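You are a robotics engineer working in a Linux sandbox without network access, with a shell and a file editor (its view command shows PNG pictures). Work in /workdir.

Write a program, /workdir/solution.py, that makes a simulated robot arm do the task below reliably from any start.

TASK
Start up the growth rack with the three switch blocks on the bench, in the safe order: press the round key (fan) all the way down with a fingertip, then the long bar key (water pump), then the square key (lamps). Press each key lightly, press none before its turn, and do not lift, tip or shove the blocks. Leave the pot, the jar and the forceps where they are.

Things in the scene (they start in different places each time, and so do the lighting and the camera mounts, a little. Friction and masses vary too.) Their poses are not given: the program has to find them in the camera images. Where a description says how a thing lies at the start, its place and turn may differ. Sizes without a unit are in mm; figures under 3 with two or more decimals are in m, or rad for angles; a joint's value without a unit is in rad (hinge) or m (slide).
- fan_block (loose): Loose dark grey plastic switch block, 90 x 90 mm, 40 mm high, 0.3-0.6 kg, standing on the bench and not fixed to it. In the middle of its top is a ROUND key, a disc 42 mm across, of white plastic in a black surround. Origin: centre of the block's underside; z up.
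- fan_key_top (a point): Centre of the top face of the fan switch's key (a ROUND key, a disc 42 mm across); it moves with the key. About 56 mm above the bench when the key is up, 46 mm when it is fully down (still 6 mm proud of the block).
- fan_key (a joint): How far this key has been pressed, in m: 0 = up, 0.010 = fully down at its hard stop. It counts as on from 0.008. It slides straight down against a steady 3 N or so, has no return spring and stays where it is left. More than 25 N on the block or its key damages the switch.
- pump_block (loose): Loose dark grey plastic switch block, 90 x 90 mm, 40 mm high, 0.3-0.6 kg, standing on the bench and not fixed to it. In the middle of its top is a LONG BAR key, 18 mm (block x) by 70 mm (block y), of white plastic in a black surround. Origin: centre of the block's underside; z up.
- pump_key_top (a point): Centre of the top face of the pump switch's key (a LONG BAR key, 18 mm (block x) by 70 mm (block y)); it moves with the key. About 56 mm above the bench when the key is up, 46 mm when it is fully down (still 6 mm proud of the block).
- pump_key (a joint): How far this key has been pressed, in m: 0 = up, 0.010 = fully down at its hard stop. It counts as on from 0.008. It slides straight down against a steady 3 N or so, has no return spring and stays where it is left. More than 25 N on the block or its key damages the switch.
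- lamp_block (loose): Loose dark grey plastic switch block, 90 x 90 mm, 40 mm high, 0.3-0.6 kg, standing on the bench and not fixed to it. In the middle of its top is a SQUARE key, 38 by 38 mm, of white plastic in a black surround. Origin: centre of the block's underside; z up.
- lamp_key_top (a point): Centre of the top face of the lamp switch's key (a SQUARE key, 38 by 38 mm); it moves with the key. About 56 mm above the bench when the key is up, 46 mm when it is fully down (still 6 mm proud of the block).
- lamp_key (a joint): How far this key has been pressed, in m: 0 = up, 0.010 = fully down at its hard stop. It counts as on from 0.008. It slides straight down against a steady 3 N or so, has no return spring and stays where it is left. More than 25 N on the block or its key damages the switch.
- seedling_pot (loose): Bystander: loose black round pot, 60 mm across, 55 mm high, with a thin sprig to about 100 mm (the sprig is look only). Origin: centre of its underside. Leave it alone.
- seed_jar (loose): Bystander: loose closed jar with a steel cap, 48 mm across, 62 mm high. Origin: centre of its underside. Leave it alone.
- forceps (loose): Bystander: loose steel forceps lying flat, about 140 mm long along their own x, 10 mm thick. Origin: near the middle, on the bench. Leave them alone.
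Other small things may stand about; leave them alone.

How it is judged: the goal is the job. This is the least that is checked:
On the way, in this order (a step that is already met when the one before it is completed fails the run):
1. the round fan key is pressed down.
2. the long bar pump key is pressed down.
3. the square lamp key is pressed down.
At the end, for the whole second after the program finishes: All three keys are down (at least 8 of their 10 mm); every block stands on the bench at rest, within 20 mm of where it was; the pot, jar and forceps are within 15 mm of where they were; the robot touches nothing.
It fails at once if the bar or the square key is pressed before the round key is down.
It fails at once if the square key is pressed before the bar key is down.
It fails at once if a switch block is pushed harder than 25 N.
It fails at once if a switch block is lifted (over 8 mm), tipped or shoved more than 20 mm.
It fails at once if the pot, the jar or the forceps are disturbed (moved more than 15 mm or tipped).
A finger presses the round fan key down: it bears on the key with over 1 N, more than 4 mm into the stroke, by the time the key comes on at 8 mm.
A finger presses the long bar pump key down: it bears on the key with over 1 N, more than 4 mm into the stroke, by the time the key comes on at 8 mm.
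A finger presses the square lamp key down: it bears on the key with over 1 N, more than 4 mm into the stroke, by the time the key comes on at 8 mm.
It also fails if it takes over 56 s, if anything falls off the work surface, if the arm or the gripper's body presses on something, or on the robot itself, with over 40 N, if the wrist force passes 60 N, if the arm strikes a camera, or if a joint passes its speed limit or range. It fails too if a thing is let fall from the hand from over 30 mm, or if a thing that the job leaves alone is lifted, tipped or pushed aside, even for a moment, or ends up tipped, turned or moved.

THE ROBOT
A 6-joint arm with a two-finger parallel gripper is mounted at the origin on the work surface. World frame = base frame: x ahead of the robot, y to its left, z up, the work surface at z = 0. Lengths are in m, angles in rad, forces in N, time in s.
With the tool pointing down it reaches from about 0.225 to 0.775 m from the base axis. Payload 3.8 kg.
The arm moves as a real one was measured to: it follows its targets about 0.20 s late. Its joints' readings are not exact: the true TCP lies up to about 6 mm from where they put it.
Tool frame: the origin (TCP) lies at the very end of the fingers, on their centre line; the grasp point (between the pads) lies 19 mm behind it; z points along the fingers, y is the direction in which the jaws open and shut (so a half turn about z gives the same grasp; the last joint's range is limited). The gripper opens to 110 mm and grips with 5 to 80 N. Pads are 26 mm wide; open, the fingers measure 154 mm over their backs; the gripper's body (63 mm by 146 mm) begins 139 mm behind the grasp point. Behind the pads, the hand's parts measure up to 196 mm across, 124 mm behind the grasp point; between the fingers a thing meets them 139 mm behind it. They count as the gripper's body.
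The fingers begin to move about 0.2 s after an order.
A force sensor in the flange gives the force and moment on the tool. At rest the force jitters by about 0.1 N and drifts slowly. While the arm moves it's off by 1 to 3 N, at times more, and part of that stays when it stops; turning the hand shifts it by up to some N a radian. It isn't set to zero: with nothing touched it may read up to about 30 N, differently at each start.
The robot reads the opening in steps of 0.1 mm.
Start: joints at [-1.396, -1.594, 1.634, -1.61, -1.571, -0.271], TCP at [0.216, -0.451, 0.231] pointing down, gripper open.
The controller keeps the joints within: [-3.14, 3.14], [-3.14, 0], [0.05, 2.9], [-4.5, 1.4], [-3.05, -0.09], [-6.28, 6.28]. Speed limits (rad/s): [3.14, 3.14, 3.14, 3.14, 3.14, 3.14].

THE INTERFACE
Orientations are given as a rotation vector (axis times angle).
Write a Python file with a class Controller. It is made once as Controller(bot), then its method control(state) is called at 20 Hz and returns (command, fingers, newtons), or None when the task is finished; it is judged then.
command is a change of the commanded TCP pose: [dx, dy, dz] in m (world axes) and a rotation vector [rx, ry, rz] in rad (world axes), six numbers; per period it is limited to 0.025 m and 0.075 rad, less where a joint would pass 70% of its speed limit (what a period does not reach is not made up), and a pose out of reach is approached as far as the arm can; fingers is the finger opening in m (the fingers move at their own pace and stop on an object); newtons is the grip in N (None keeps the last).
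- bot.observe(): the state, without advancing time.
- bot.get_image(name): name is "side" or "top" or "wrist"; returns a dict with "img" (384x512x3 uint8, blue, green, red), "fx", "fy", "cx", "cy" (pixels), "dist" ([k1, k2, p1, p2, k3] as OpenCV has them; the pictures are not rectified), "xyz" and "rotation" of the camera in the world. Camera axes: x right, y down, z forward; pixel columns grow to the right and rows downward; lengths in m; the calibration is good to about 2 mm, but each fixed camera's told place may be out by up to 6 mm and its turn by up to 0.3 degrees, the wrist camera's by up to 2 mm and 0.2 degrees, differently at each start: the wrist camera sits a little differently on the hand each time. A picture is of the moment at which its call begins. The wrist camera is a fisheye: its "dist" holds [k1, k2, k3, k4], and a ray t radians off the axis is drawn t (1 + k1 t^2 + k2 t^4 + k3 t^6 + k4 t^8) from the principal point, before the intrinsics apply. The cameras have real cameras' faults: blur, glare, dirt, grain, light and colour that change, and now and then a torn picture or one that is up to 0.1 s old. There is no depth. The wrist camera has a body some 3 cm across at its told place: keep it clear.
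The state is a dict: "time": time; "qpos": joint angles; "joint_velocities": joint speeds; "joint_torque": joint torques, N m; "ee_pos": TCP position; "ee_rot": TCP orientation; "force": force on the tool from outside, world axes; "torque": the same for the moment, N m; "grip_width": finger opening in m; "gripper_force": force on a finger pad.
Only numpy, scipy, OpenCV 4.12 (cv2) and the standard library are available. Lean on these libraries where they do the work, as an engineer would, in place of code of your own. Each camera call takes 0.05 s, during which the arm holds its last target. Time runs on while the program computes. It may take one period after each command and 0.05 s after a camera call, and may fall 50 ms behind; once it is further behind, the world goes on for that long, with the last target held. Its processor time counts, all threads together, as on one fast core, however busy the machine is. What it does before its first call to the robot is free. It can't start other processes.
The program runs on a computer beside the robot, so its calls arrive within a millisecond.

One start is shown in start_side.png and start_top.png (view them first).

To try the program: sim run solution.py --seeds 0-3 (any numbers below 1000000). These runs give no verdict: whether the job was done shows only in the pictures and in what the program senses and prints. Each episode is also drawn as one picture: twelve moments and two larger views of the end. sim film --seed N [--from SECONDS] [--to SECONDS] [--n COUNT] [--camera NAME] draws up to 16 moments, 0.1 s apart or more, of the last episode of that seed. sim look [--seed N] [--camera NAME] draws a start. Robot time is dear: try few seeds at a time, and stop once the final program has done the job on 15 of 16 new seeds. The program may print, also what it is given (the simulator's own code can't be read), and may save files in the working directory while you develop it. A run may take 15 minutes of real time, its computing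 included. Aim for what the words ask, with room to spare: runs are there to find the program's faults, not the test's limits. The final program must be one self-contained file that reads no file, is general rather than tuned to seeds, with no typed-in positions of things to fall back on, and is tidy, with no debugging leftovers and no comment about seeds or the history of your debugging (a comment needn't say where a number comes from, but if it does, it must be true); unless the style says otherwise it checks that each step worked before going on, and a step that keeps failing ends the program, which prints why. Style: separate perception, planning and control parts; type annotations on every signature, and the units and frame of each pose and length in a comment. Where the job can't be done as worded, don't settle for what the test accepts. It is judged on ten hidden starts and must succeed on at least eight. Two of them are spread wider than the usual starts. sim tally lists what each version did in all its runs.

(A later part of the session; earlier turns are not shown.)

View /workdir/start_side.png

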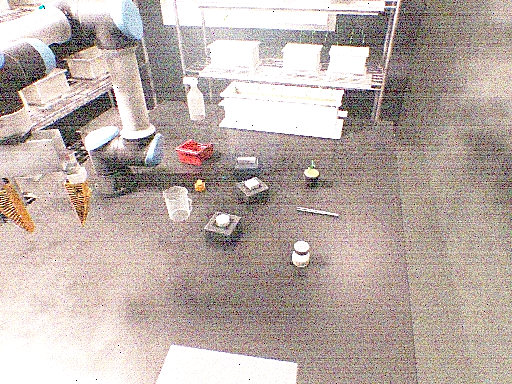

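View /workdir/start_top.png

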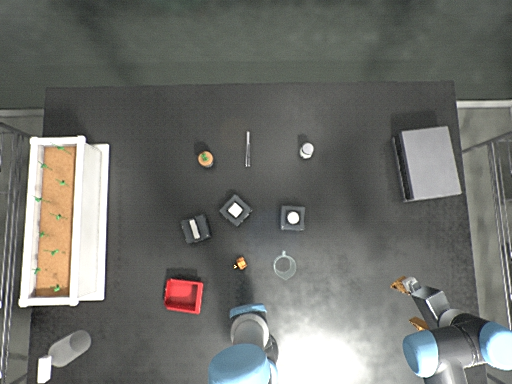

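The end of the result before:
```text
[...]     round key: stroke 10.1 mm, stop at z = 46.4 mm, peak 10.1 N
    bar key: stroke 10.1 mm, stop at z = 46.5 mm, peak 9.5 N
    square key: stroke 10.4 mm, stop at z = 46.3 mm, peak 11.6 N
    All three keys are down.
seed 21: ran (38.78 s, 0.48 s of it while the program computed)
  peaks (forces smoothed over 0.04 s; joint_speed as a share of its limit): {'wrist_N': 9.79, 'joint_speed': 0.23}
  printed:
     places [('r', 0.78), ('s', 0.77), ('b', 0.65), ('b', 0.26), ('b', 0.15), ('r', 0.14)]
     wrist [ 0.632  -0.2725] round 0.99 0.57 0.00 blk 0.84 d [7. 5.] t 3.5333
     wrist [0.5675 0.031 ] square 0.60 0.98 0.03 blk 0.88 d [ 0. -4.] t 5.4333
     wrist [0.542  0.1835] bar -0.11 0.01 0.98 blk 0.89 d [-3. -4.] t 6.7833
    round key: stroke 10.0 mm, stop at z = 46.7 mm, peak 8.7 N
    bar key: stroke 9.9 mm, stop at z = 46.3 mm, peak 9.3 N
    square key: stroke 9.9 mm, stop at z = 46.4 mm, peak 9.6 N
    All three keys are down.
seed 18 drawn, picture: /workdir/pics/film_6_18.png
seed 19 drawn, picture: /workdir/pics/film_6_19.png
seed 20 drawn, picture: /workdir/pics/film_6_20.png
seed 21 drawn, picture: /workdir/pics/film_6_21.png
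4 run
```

```bash
cd /workdir; sim film --seed 20 --from 8.5 --to 36 --n 16 --camera wrist
```

View /workdir/pics/film_6_20.png

```text
picture: /workdir/pics/part_0_20.png
```

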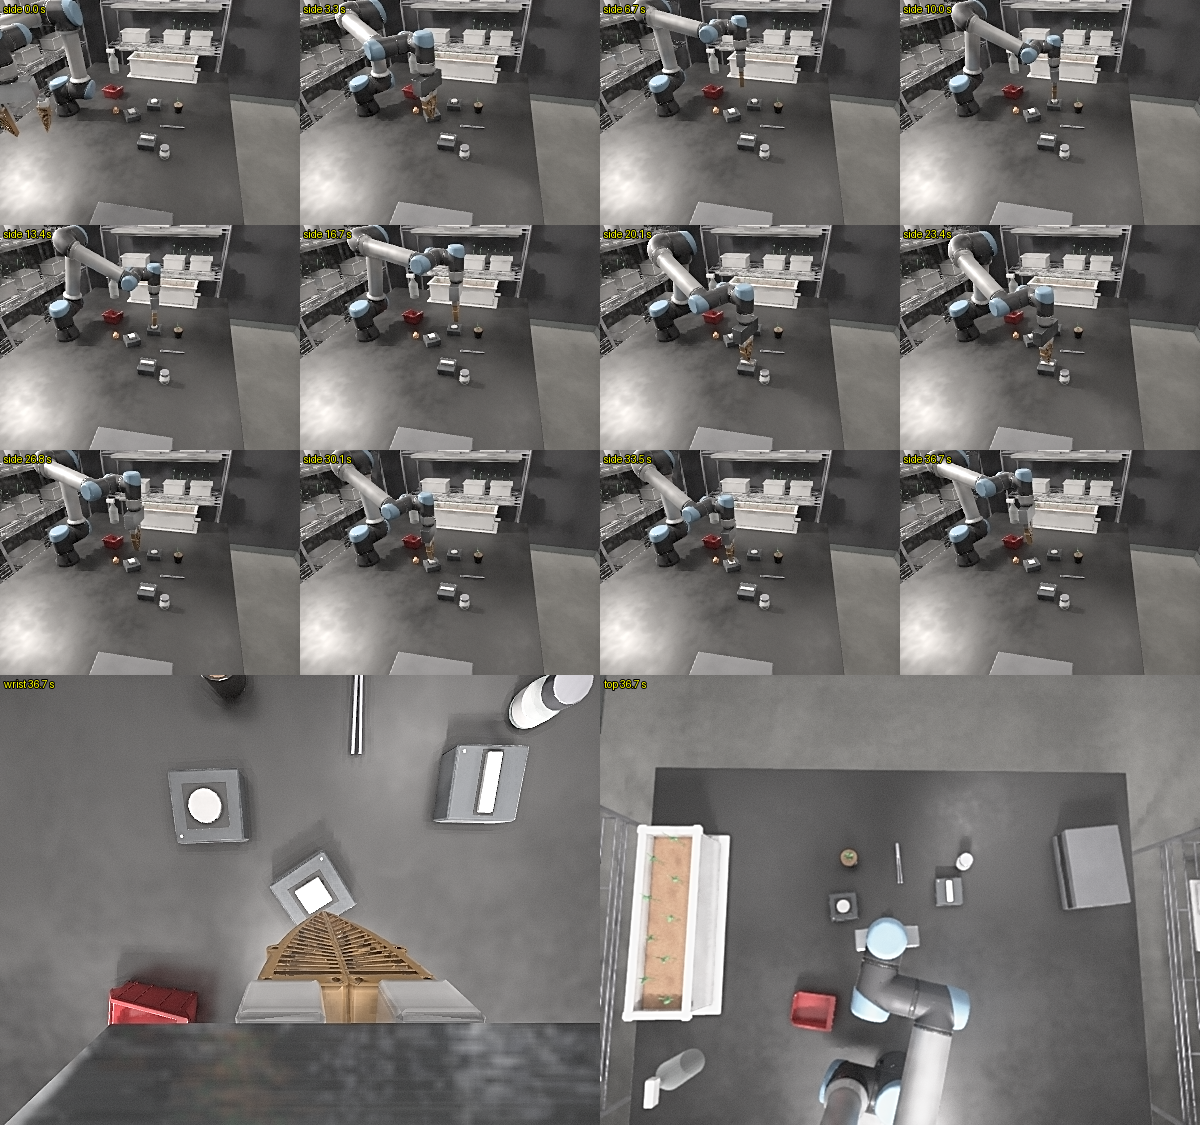

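View /workdir/pics/part_0_20.png

```bash
cd /workdir; python3 -c "
import pickle,glob,numpy as np
np.set_printoptions(precision=1,suppress=True,linewidth=200)
for f in sorted(glob.glob('data/run*')):
  for h,F in pickle.load(open(f,'rb'))['press']: print(len(h)*.05,F[::5],F[-1])
"
```

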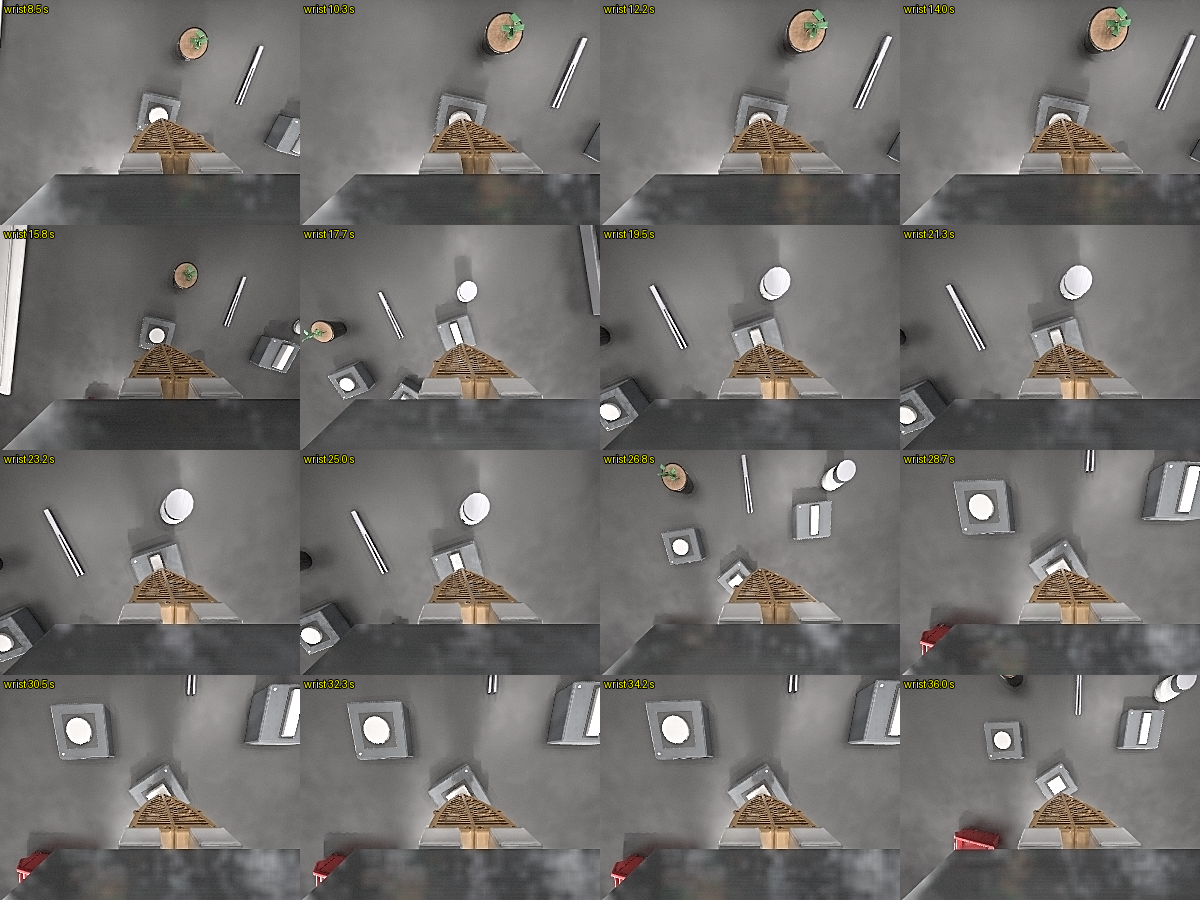

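```text
5.65 [-0.1  0.4  0.7  0.5  0.7  0.7  0.5  0.2  3.4  3.5  3.6  3.3  3.4  3.4  3.7  3.4  3.4  3.6  3.3  3.2  3.5  5.8  8.4] 8.656082777299755
5.15 [ 0.1 -0.  -0.2 -0.6 -0.5  0.3 -0.3  0.   3.1  3.   2.9  2.7  2.7  2.5  2.7  2.8  2.9  2.7  2.8  4.9  9. ] 9.25030329766331
5.25 [ 0.   0.4  0.1 -0.2  0.3 -0.1  0.3 -0.   3.3  3.2  2.8  3.2  2.6  2.8  2.7  3.   3.   2.9  2.8  2.8  8.4] 9.603206045938574
5.050000000000001 [ 0.3  0.   0.2 -0.4 -0.2 -0.1 -0.2  0.3  2.6  3.1  2.8  2.8  2.5  2.3  2.4  2.2  2.7  2.9  2.7  7.4 10.1] 10.14532386554263
5.2 [ 0.2  0.2  0.1  0.2  0.5  0.4 -0.  -0.   2.6  2.6  3.1  3.2  2.8  3.   2.9  2.4  2.9  2.9  2.3  4.1  8.6] 9.462743484663127
4.9 [-0.  -0.  -0.2  0.4 -0.3 -0.1 -0.4 -0.2  2.   2.6  2.4  2.5  2.3  1.9  2.1  2.3  2.1  2.2  5.5 11.4] 11.562535166872637
5.25 [ 0.1  0.5  0.4  0.4  0.2 -0.2  0.3  0.7  2.8  3.1  2.7  2.7  2.7  2.5  2.7  2.7  2.9  3.   2.7  3.   8.1] 9.181126577119963
5.4 [-0.2  0.2  0.3  0.7  0.3  0.  -0.   0.1  3.   2.4  3.2  3.1  3.1  3.   2.9  3.4  3.3  3.4  3.2  3.5  5.3  8.7] 9.117003950186096
5.25 [ 0.1 -0.1 -0.1  0.  -0.6 -0.5 -0.1  0.1  2.4  2.4  2.9  3.3  3.2  3.1  2.9  3.1  3.   3.1  3.2  3.   8.8] 10.43072161567947
5.3500000000000005 [ 0.1  0.4  0.  -0.2  0.  -0.2 -0.   0.2  3.   3.1  3.6  3.1  2.7  3.1  3.1  3.3  2.8  2.9  2.8  3.4  6.4  9.1] 9.20549803626671
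5.1000000000000005 [ 0.1 -0.1  0.1  0.1  0.  -0.3  0.2 -0.1  2.8  2.9  2.4  2.5  2.3  2.6  2.7  2.6  2.9  2.8  2.9  6.3  9. ] 9.050900051720806
5.300000000000001 [-0.   0.5  0.3 -0.   0.   0.5 -0.3  0.1  2.7  2.8  3.   3.2  2.8  3.1  3.2  2.7  3.1  2.9  2.6  3.1  7.5  9. ] 8.962009382009489
```

```bash
cd /workdir; cat solution.py devtail.py > dev2.py; cat >> dev2.py <<'E'
_n={'v':0,'s':0}
_lc2=look_closely
def look_closely(bot,xy):
    s=_lc2(bot,xy); _n['v']+=1
    return s._replace(block_score=0.) if _n['v']==1 else s
_fs2=felt_stroke
def felt_stroke(h,f):
    _n['s']+=1; r=_fs2(h,f); print('  real stroke',r)
    return 0. if _n['s']==2 else r
_C2=Controller
class Controller(_C2):
    def start_up_rack(self):
        yield from super().start_up_rack()
        off=wrist_camera_offset(self.bot)
        for xy,shape,_ in list(_rec['views'][1:4]):
            yield from self.inspect(Sighting(xy,{'a':0.},0.),off)
E
sim run dev2.py --seeds 9
```

```text
seed 9: ran (52.15 s, 0.5 s of it while the program computed)
  peaks (forces smoothed over 0.04 s; joint_speed as a share of its limit): {'wrist_N': 11.42, 'joint_speed': 0.3}
  printed:
     places [('r', 0.7), ('s', 0.64), ('b', 0.59), ('b', 0.23), ('b', 0.14), ('r', 0.13)]
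     wrist [ 0.52  -0.291] round 0.93 0.40 -0.00 blk 0.82 d [ 5. -1.] t 3.1
     wrist [ 0.52  -0.292] round 0.92 0.40 -0.01 blk 0.82 d [ 5. -2.] t 4.3
     wrist [0.6505 0.1155] square 0.58 0.96 0.02 blk 0.88 d [8. 3.] t 6.7
     wrist [0.4705 0.1585] bar -0.07 0.02 0.94 blk 0.89 d [8. 1.] t 8.2
      real stroke 0.009830520138984361
    round key: stroke 9.8 mm, stop at z = 46.5 mm, peak 9.5 N
      real stroke 0.010054182470554798
    bar key: stroke 0.0 mm, stop at z = 46.4 mm, peak 9.7 N
      real stroke 0.0
    bar key: stroke 0.0 mm, stop at z = 46.3 mm, peak 11.1 N
      real stroke 0.009599667848265894
    square key: stroke 9.6 mm, stop at z = 46.6 mm, peak 9.0 N
    All three keys are down.
     wrist [ 0.52  -0.292] round 0.97 0.49 0.00 blk 0.83 d [0. 0.] t 47.05
     wrist [0.6505 0.1155] square 0.60 0.97 0.02 blk 0.87 d [0. 0.] t 49.3
     wrist [0.4705 0.1585] bar -0.04 0.02 0.96 blk 0.92 d [0. 0.] t 50.8
seed 9 drawn, picture: /workdir/pics/film_7_9.png
1 run
```

```bash
cd /workdir; sim run solution.py --seeds 500-507
```

```text
seed 500: ran (39.41 s, 0.31 s of it while the program computed)
  peaks (forces smoothed over 0.04 s; joint_speed as a share of its limit): {'wrist_N': 10.93, 'joint_speed': 0.27}
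  printed:
    round key: stroke 10.3 mm, stop at z = 46.5 mm, peak 9.3 N
    bar key: stroke 10.1 mm, stop at z = 46.5 mm, peak 8.6 N
    square key: stroke 10.2 mm, stop at z = 46.4 mm, peak 10.4 N
    All three keys are down.
seed 501: ran (36.08 s, 0.33 s of it while the program computed)
  peaks (forces smoothed over 0.04 s; joint_speed as a share of its limit): {'wrist_N': 10.46, 'joint_speed': 0.38}
  printed:
    round key: stroke 10.1 mm, stop at z = 46.6 mm, peak 8.5 N
    bar key: stroke 10.2 mm, stop at z = 46.5 mm, peak 9.5 N
    square key: stroke 10.1 mm, stop at z = 46.4 mm, peak 10.4 N
    All three keys are down.
seed 502: ran (37.22 s, 0.62 s of it while the program computed)
  peaks (forces smoothed over 0.04 s; joint_speed as a share of its limit): {'wrist_N': 10.37, 'joint_speed': 0.3}
  printed:
    round key: stroke 10.3 mm, stop at z = 46.6 mm, peak 8.8 N
    bar key: stroke 10.1 mm, stop at z = 46.3 mm, peak 9.4 N
    square key: stroke 10.3 mm, stop at z = 46.4 mm, peak 10.1 N
    All three keys are down.
seed 503: ran (36.56 s, 0.36 s of it while the program computed)
  peaks (forces smoothed over 0.04 s; joint_speed as a share of its limit): {'wrist_N': 10.32, 'joint_speed': 0.27}
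  printed:
    round key: stroke 10.4 mm, stop at z = 46.4 mm, peak 9.9 N
    bar key: stroke 10.0 mm, stop at z = 46.3 mm, peak 9.2 N
    square key: stroke 10.2 mm, stop at z = 46.5 mm, peak 9.2 N
    All three keys are down.
seed 504: ran (37.88 s, 0.68 s of it while the program computed)
  peaks (forces smoothed over 0.04 s; joint_speed as a share of its limit): {'wrist_N': 11.1, 'joint_speed': 0.25}
  printed:
    round key: stroke 10.3 mm, stop at z = 46.5 mm, peak 9.4 N
    bar key: stroke 9.8 mm, stop at z = 46.3 mm, peak 9.0 N
    square key: stroke 9.9 mm, stop at z = 46.4 mm, peak 10.2 N
    All three keys are down.
seed 505: ran (38.98 s, 0.98 s of it while the program computed)
  peaks (forces smoothed over 0.04 s; joint_speed as a share of its limit): {'wrist_N': 11.19, 'joint_speed': 0.28}
  printed:
    round key: stroke 9.8 mm, stop at z = 46.3 mm, peak 10.6 N
    bar key: stroke 10.2 mm, stop at z = 46.5 mm, peak 8.1 N
    square key: stroke 9.7 mm, stop at z = 46.5 mm, peak 9.0 N
    All three keys are down.
seed 506: ran (39.36 s, 1.01 s of it while the program computed)
  peaks (forces smoothed over 0.04 s; joint_speed as a share of its limit): {'wrist_N': 10.55, 'joint_speed': 0.24}
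  printed:
    round key: stroke 10.5 mm, stop at z = 46.5 mm, peak 8.9 N
    bar key: stroke 10.5 mm, stop at z = 46.5 mm, peak 9.2 N
    square key: stroke 9.7 mm, stop at z = 46.4 mm, peak 9.9 N
    All three keys are down.
seed 507: ran (37.29 s, 0.49 s of it while the program computed)
  peaks (forces smoothed over 0.04 s; joint_speed as a share of its limit): {'wrist_N': 11.89, 'joint_speed': 0.3}
  printed:
    round key: stroke 9.8 mm, stop at z = 46.4 mm, peak 9.4 N
    bar key: stroke 9.9 mm, stop at z = 46.3 mm, peak 10.7 N
    square key: stroke 9.8 mm, stop at z = 46.3 mm, peak 11.0 N
    All three keys are down.
seed 500 drawn, picture: /workdir/pics/film_15_500.png
seed 501 drawn, picture: /workdir/pics/film_15_501.png
seed 502 drawn, picture: /workdir/pics/film_15_502.png
seed 503 drawn, picture: /workdir/pics/film_15_503.png
seed 504 drawn, picture: /workdir/pics/film_15_504.png
seed 505 drawn, picture: /workdir/pics/film_15_505.png
seed 506 drawn, picture: /workdir/pics/film_15_506.png
seed 507 drawn, picture: /workdir/pics/film_15_507.png
8 run
```

```bash
cd /workdir; sim run solution.py --seeds 508-515 | grep -v drawn; sim tally; python3 - <<'E'
import cv2,numpy as np,glob
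for n,rg in enumerate((range(500,508),range(508,516))):
    rows=[]
    for s in rg:
        im=cv2.imread(glob.glob(f'pics/film_*_{s}.png')[0])
        T=[im[50:200,80:230],im[0:0]]
        cells=[im[r*225+60:r*225+190,c*300+80:c*300+220] for r,c in ((0,0),(1,0),(1,3),(2,2),(2,3))]
        cells=[cv2.resize(c,(237,220),interpolation=cv2.INTER_CUBIC) for c in cells]
        rows.append(np.hstack(cells+[cv2.resize(im[675:,:600],(293,220)),cv2.resize(im[790:1030,740:1060],(293,220))]))
    cv2.imwrite(f'm{n}.png',np.vstack(rows))
E
```

View /workdir/m0.png

View /workdir/m1.png

```text
seed 508: ran (38.38 s, 0.68 s of it while the program computed)
  peaks (forces smoothed over 0.04 s; joint_speed as a share of its limit): {'wrist_N': 9.38, 'joint_speed': 0.24}
  printed:
    round key: stroke 9.9 mm, stop at z = 46.6 mm, peak 8.7 N
    bar key: stroke 9.9 mm, stop at z = 46.5 mm, peak 9.9 N
    square key: stroke 9.8 mm, stop at z = 46.6 mm, peak 8.8 N
    All three keys are down.
seed 509: ran (38.63 s, 0.63 s of it while the program computed)
  peaks (forces smoothed over 0.04 s; joint_speed as a share of its limit): {'wrist_N': 10.34, 'joint_speed': 0.28}
  printed:
    round key: stroke 10.2 mm, stop at z = 46.4 mm, peak 9.6 N
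    bar key: stroke 9.7 mm, stop at z = 46.4 mm, peak 9.5 N
    square key: stroke 9.6 mm, stop at z = 46.4 mm, peak 9.8 N
    All three keys are down.
seed 510: ran (37.25 s, 0.4 s of it while the program computed)
  peaks (forces smoothed over 0.04 s; joint_speed as a share of its limit): {'wrist_N': 11.34, 'joint_speed': 0.24}
  printed:
    round key: stroke 9.8 mm, stop at z = 46.3 mm, peak 10.1 N
    bar key: stroke 9.8 mm, stop at z = 46.5 mm, peak 9.0 N
    square key: stroke 10.0 mm, stop at z = 46.6 mm, peak 8.7 N
    All three keys are down.
seed 511: ran (38.67 s, 0.37 s of it while the program computed)
  peaks (forces smoothed over 0.04 s; joint_speed as a share of its limit): {'wrist_N': 10.54, 'joint_speed': 0.31}
  printed:
    round key: stroke 9.8 mm, stop at z = 46.4 mm, peak 10.1 N
    bar key: stroke 10.2 mm, stop at z = 46.4 mm, peak 9.8 N
    square key: stroke 10.5 mm, stop at z = 46.6 mm, peak 8.6 N
    All three keys are down.
seed 512: ran (37.92 s, 0.52 s of it while the program computed)
  peaks (forces smoothed over 0.04 s; joint_speed as a share of its limit): {'wrist_N': 10.57, 'joint_speed': 0.25}
  printed:
    round key: stroke 9.8 mm, stop at z = 46.5 mm, peak 9.5 N
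    bar key: stroke 10.3 mm, stop at z = 46.4 mm, peak 9.7 N
    square key: stroke 9.6 mm, stop at z = 46.4 mm, peak 10.0 N
    All three keys are down.
seed 513: ran (37.97 s, 0.37 s of it while the program computed)
  peaks (forces smoothed over 0.04 s; joint_speed as a share of its limit): {'wrist_N': 12.31, 'joint_speed': 0.31}
  printed:
    round key: stroke 9.7 mm, stop at z = 46.6 mm, peak 9.0 N
    bar key: stroke 10.1 mm, stop at z = 46.3 mm, peak 11.3 N
    square key: stroke 9.6 mm, stop at z = 46.6 mm, peak 9.2 N
    All three keys are down.
seed 514: ran (38.13 s, 0.28 s of it while the program computed)
  peaks (forces smoothed over 0.04 s; joint_speed as a share of its limit): {'wrist_N': 11.33, 'joint_speed': 0.25}
  printed:
    round key: stroke 10.4 mm, stop at z = 46.5 mm, peak 9.1 N
    bar key: stroke 10.6 mm, stop at z = 46.3 mm, peak 10.6 N
    square key: stroke 10.2 mm, stop at z = 46.6 mm, peak 9.0 N
    All three keys are down.
seed 515: ran (38.17 s, 0.37 s of it while the program computed)
  peaks (forces smoothed over 0.04 s; joint_speed as a share of its limit): {'wrist_N': 10.63, 'joint_speed': 0.28}
  printed:
    round key: stroke 10.5 mm, stop at z = 46.4 mm, peak 10.0 N
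    bar key: stroke 9.8 mm, stop at z = 46.4 mm, peak 10.4 N
    square key: stroke 10.1 mm, stop at z = 46.5 mm, peak 9.6 N
    All three keys are down.
8 run
version 1, probe.py: 1 runs, on seeds 6; peak wrist force 2 N, highest fall 0 mm, largest shift of a thing to be left alone 0 mm
version 2, probe2.py: 1 runs, on seeds 11; peak wrist force 12 N, highest fall 0 mm, largest shift of a thing to be left alone 0 mm
version 3, dev.py: 4 runs, on seeds 18-21; peak wrist force 12 N, highest fall 0 mm, largest shift of a thing to be left alone 0 mm
version 4, dev2.py: 1 runs, on seeds 9; peak wrist force 11 N, highest fall 0 mm, largest shift of a thing to be left alone 0 mm
version 5, solution.py as it stands: 16 runs, on seeds 500-515; peak wrist force 12 N, highest fall 0 mm, largest shift of a thing to be left alone 0 mm
```

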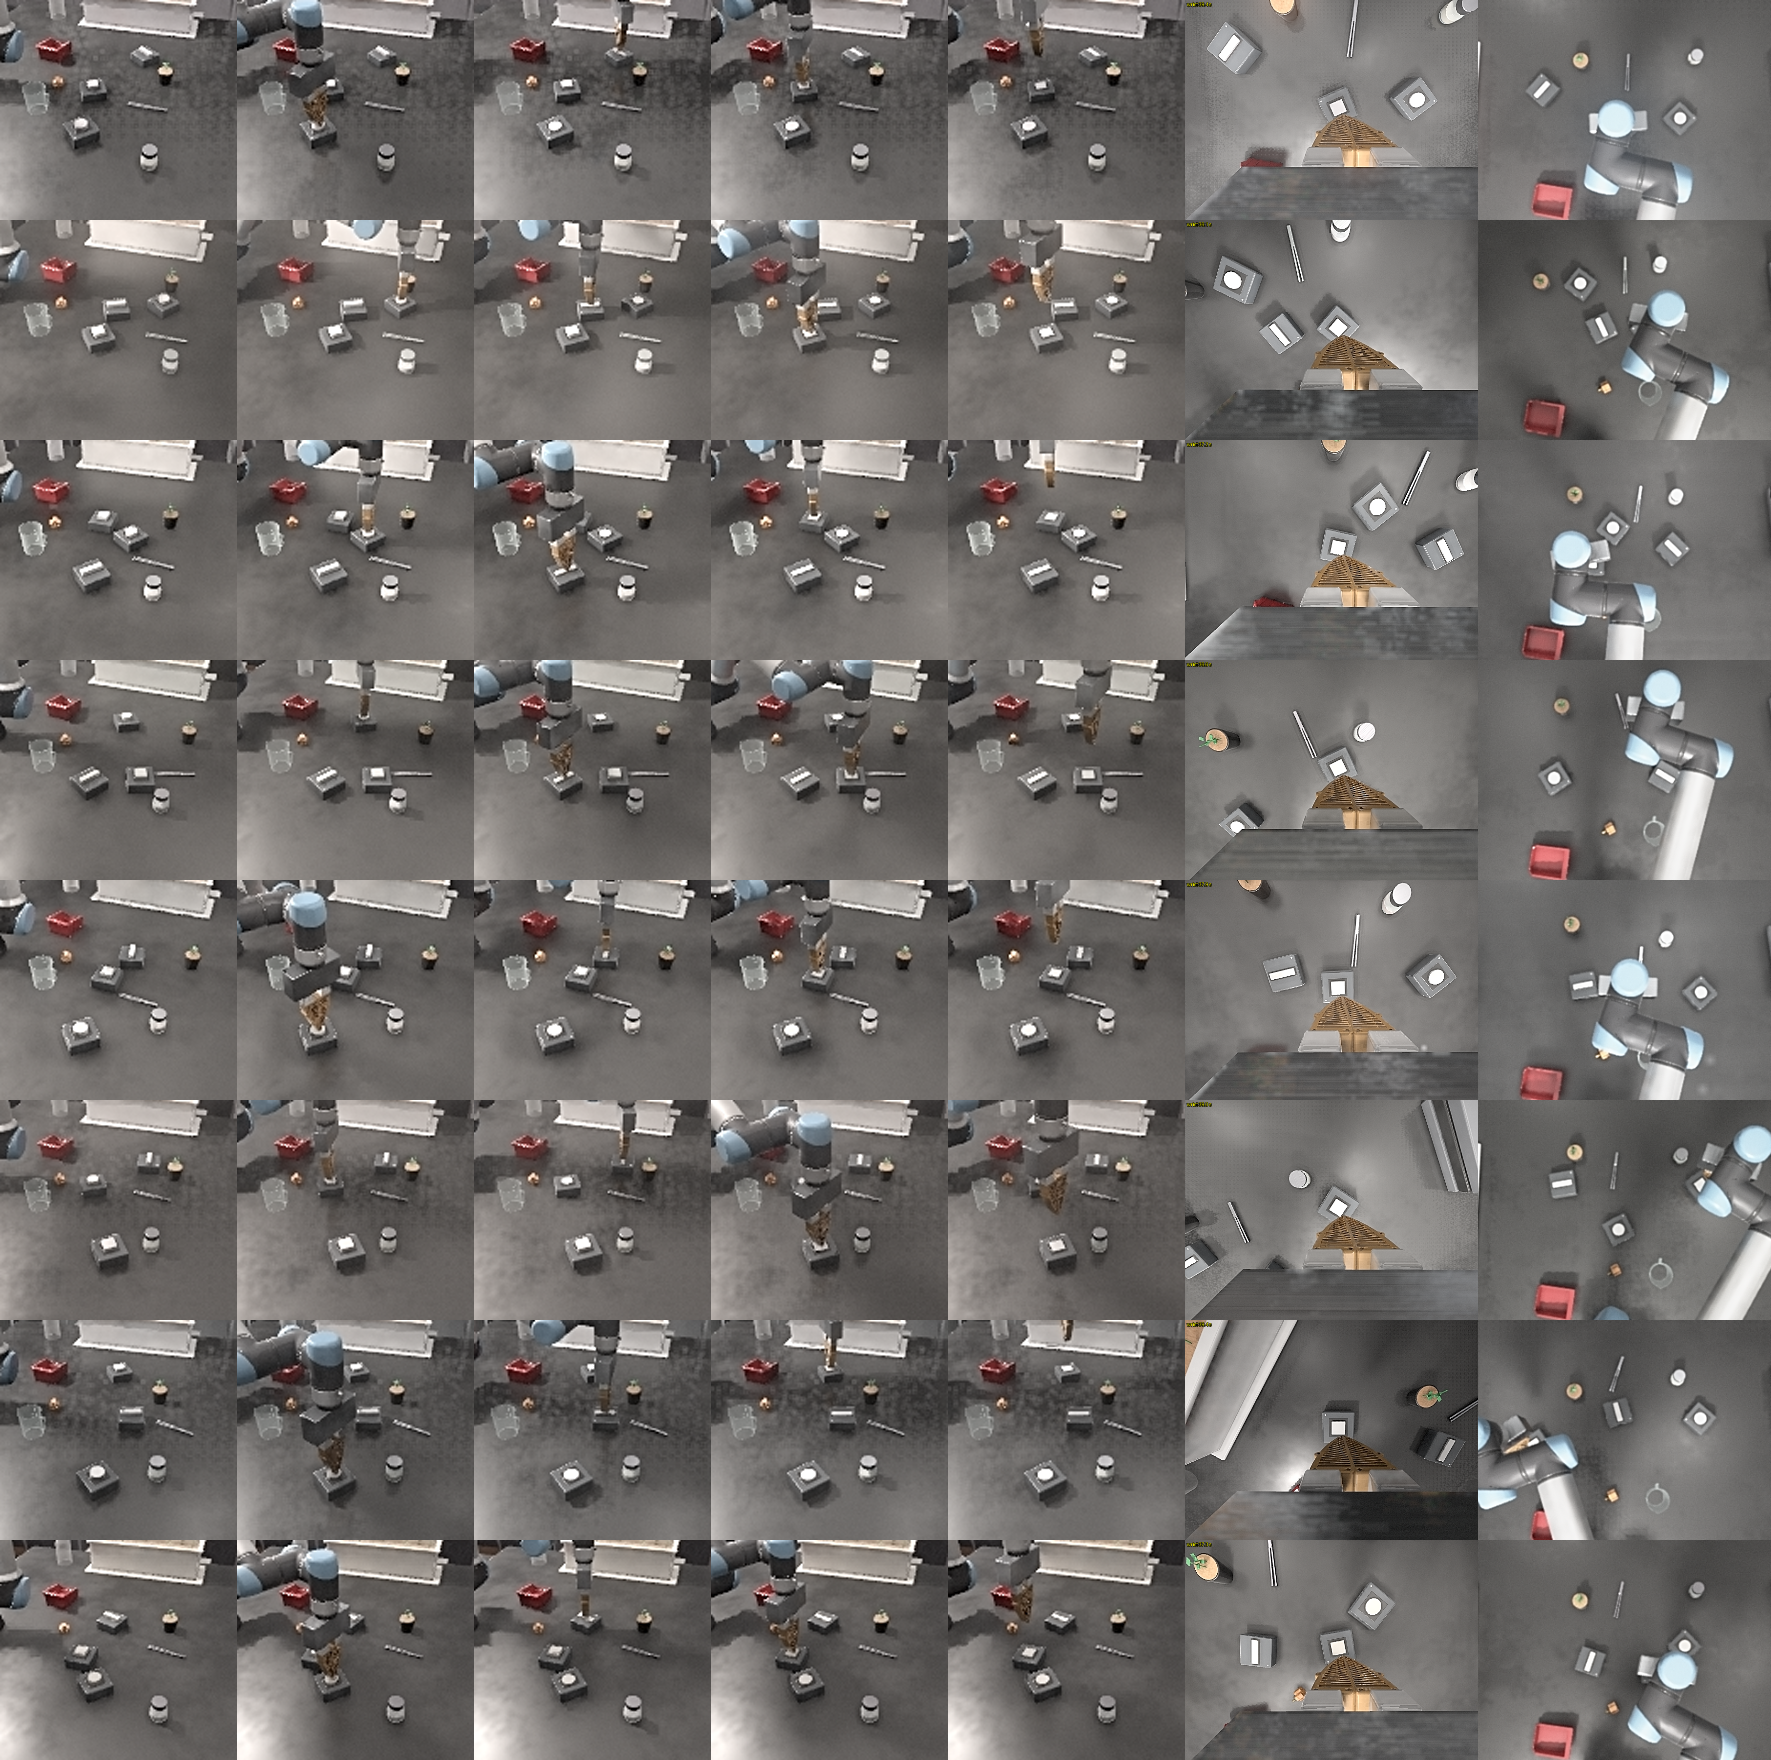

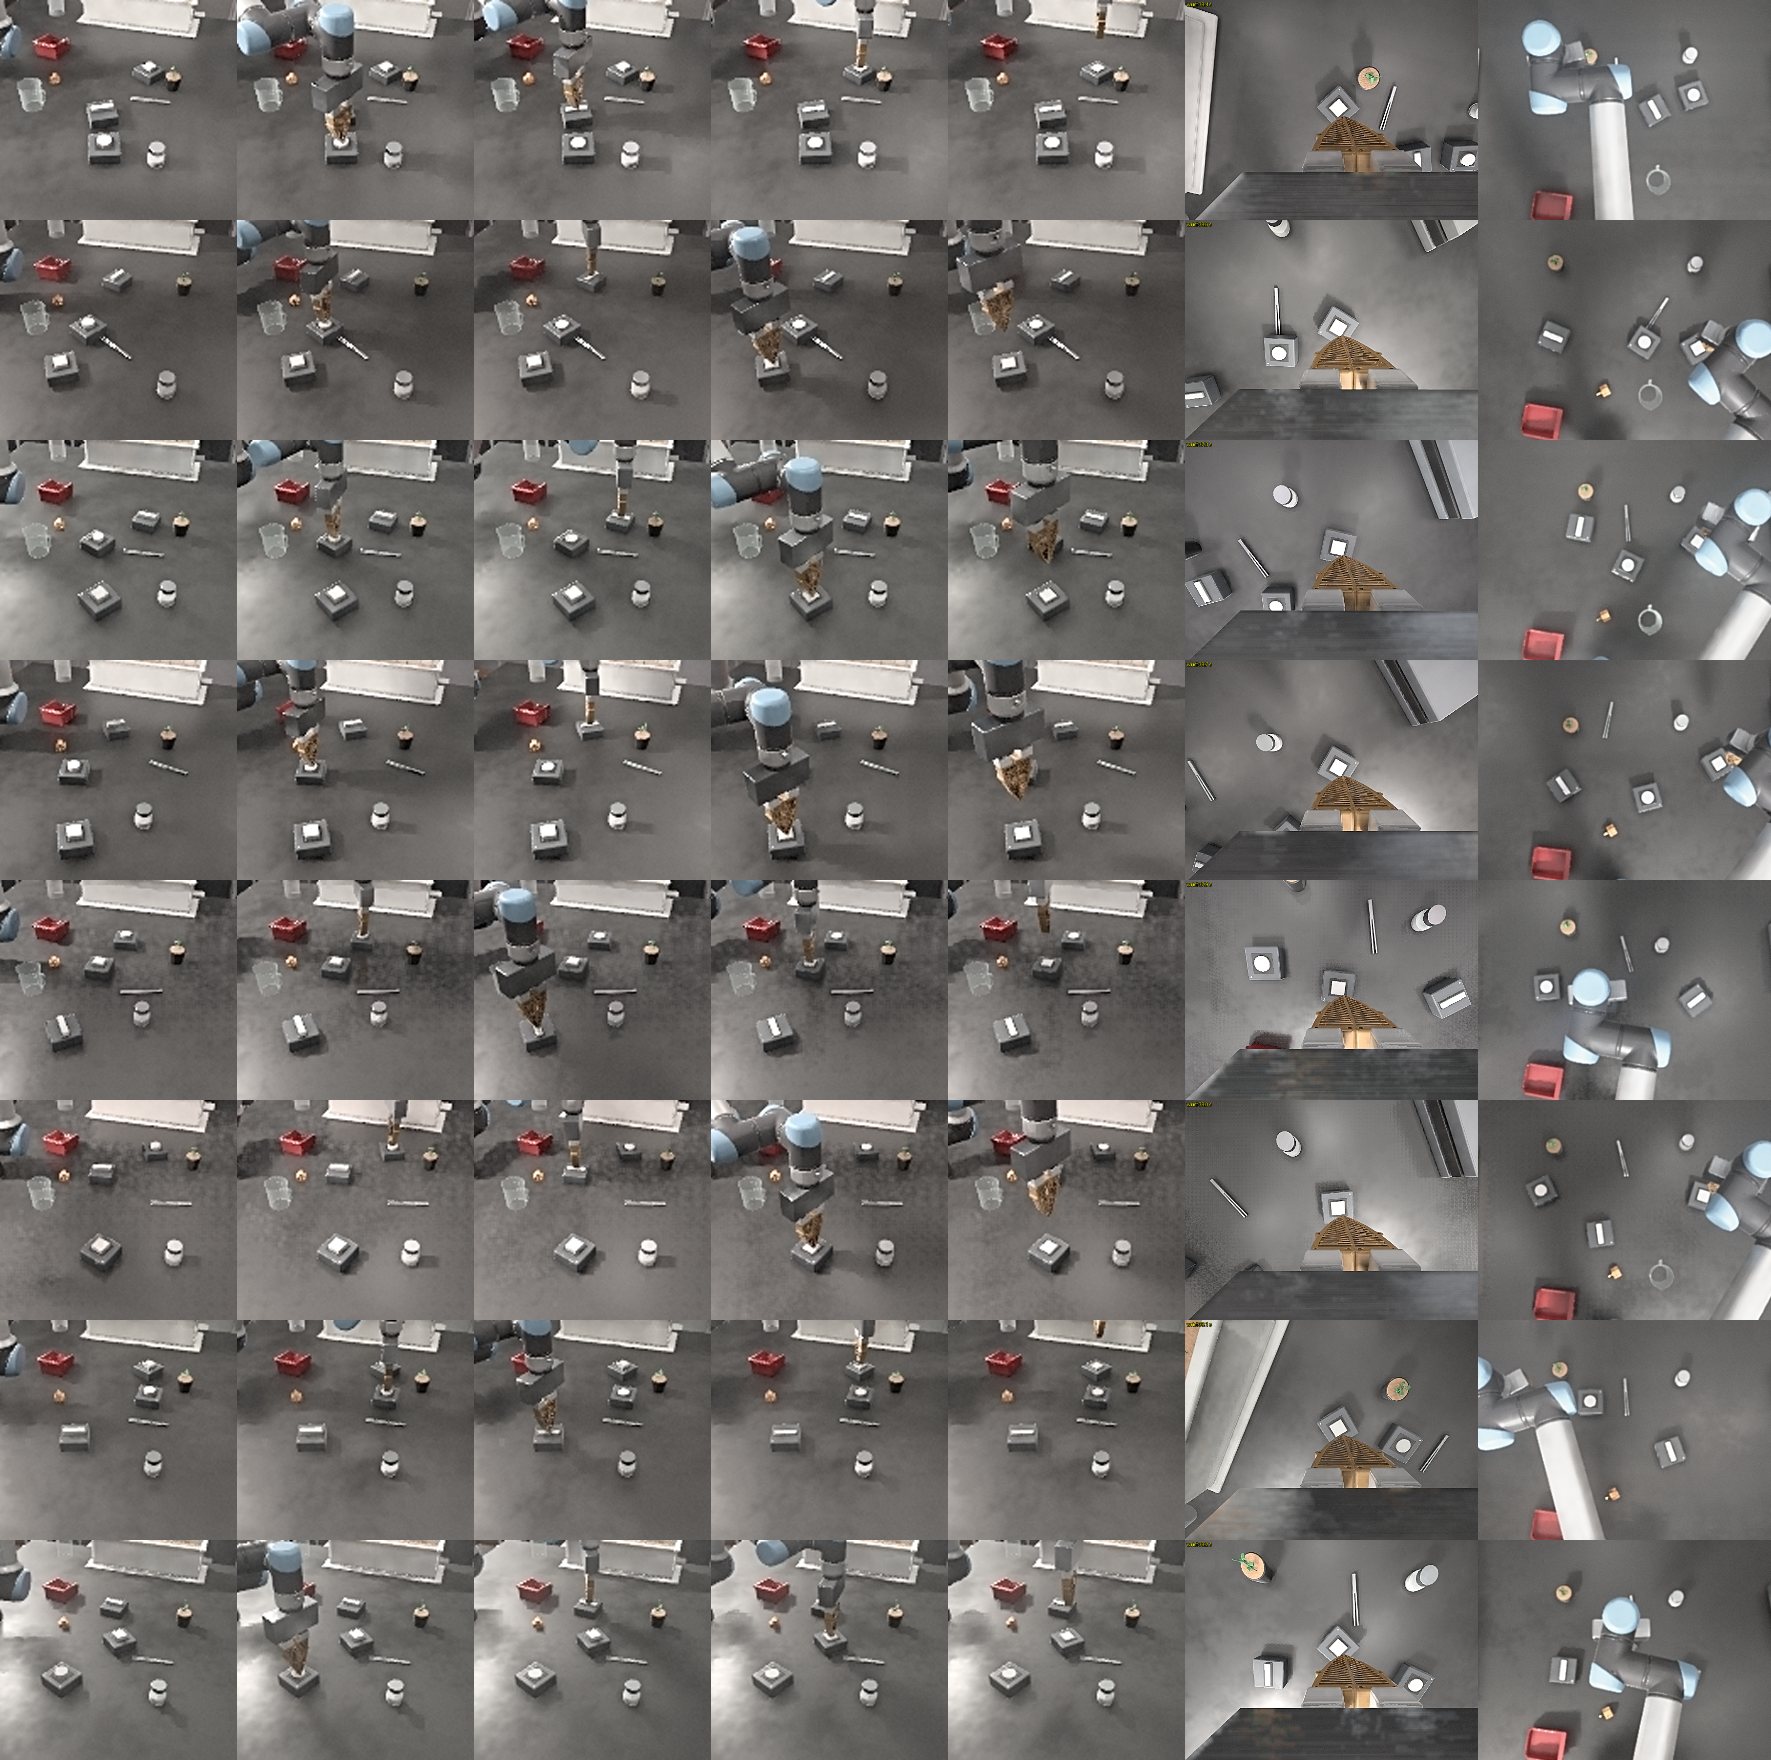

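```bash
cd /workdir; rm -rf data dev.py dev2.py devtail.py perc.py probe.py probe2.py t1.py t2.py m.png m0.png m1.png __pycache__; ls; sed -n 1,100p solution.py; grep -niE "seed|debug|pickle|open\(" solution.py
```

```text
pics
solution.py
start_side.png
start_top.png
"""Start up the growth rack: press the round, the bar and the square key, in that order.

The fixed cameras propose places that look like a switch block. The wrist camera looks
straight down on each, to tell which key it is and where. Each key is then pressed with
the tips of the shut fingers, and the force record must show that it reached its hard stop.

Units are m, rad, N and s. Poses are in the world (robot base) frame unless noted.
"""
from collections.abc import Generator
from typing import Any, NamedTuple

import cv2
import numpy as np
from scipy import fft
from scipy.spatial.transform import Rotation

cv2.setNumThreads(1)

Array = np.ndarray
State = dict[str, Any]
Motion = Generator[Array, None, Any]  # yields one TCP step (m, rad; world axes) per period

ORDER = ("round", "bar", "square")
KEY_SIZE = {"round": (0.042, 0.042), "bar": (0.018, 0.070), "square": (0.038, 0.038)}  # m, block x, y
BLOCK_SIDE = 0.090  # m
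BLOCK_TOP = 0.040  # m, world z
KEY_UP = 0.056  # m, world z of a key's top before it is pressed
KEY_DOWN = 0.046  # m, world z of a key's top at its hard stop
REACH = (0.225, 0.775)  # m from the base axis, tool pointing down


class TaskError(Exception):
    """A step failed and the job cannot safely go on."""


# ------------------------------------------------------------------------- perception


class Picture(NamedTuple):
    """A denoised grey picture with its camera's calibration."""

    grey: Array
    intrinsics: Array  # 3x3, pixels
    dist: Array  # 5 pinhole or 4 fisheye coefficients
    xyz: Array  # m, camera position, world
    rotation: Rotation  # camera to world


class Grid(NamedTuple):
    """A level raster: columns run along world +x, rows along world +y."""

    origin: Array  # m, world xy of pixel (0, 0)
    size: tuple[int, int]  # columns, rows
    pitch: float  # m per pixel

    @staticmethod
    def around(centre: Array, half: Array, pitch: float) -> "Grid":
        """Cover centre +- half (m, world xy) at `pitch` m per pixel."""
        columns, rows = np.round(2 * half / pitch).astype(int) + 1
        return Grid(centre - half, (int(columns), int(rows)), pitch)


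class Sighting(NamedTuple):
    """A place that looks like a switch block. Scores run from 0 (chance) to about 1."""

    xy: Array  # m, centre of the key, world
    key_scores: dict[str, float]  # how well each key outline fits
    block_score: float  # how well the block's outline fits

    @property
    def shape(self) -> str:
        return max(self.key_scores, key=self.key_scores.__getitem__)

    @property
    def score(self) -> float:
        return self.key_scores[self.shape] * self.block_score

    @property
    def is_clear(self) -> bool:
        """Whether a block is there, and one key shape fits well and better than the others."""
        second, best = sorted(self.key_scores.values())[-2:]
        return self.block_score > 0.45 and best > 0.6 and best - second > 0.15


def take_picture(bot: Any, camera: str, frames: int) -> Picture:
    """Merge frames from a camera at rest; dropping each pixel's extremes removes tears."""
    shots = [bot.get_image(camera) for _ in range(frames)]
    stack = np.sort([cv2.cvtColor(shot["img"], cv2.COLOR_BGR2GRAY) for shot in shots], axis=0)
    last = shots[-1]
    intrinsics = np.array([[last["fx"], 0, last["cx"]], [0, last["fy"], last["cy"]], [0, 0, 1]])
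    return Picture(stack[1:-1].mean(axis=0, dtype=np.float32), intrinsics, np.array(last["dist"]),
                   np.array(last["xyz"]), Rotation.from_rotvec(last["rotation"]))


def rectify(picture: Picture, grid: Grid, height: float) -> Array:
    """Resample the picture on the grid, laid at `height` (m, world z)."""
    focal = (picture.xyz[2] - height) / grid.pitch
    foot = (picture.xyz[:2] - grid.origin) / grid.pitch
    # A virtual camera at the same place that looks straight down, with its rows along +y.
    to_virtual = np.diag([1.0, 1.0, -1.0]) @ picture.rotation.as_matrix()
```

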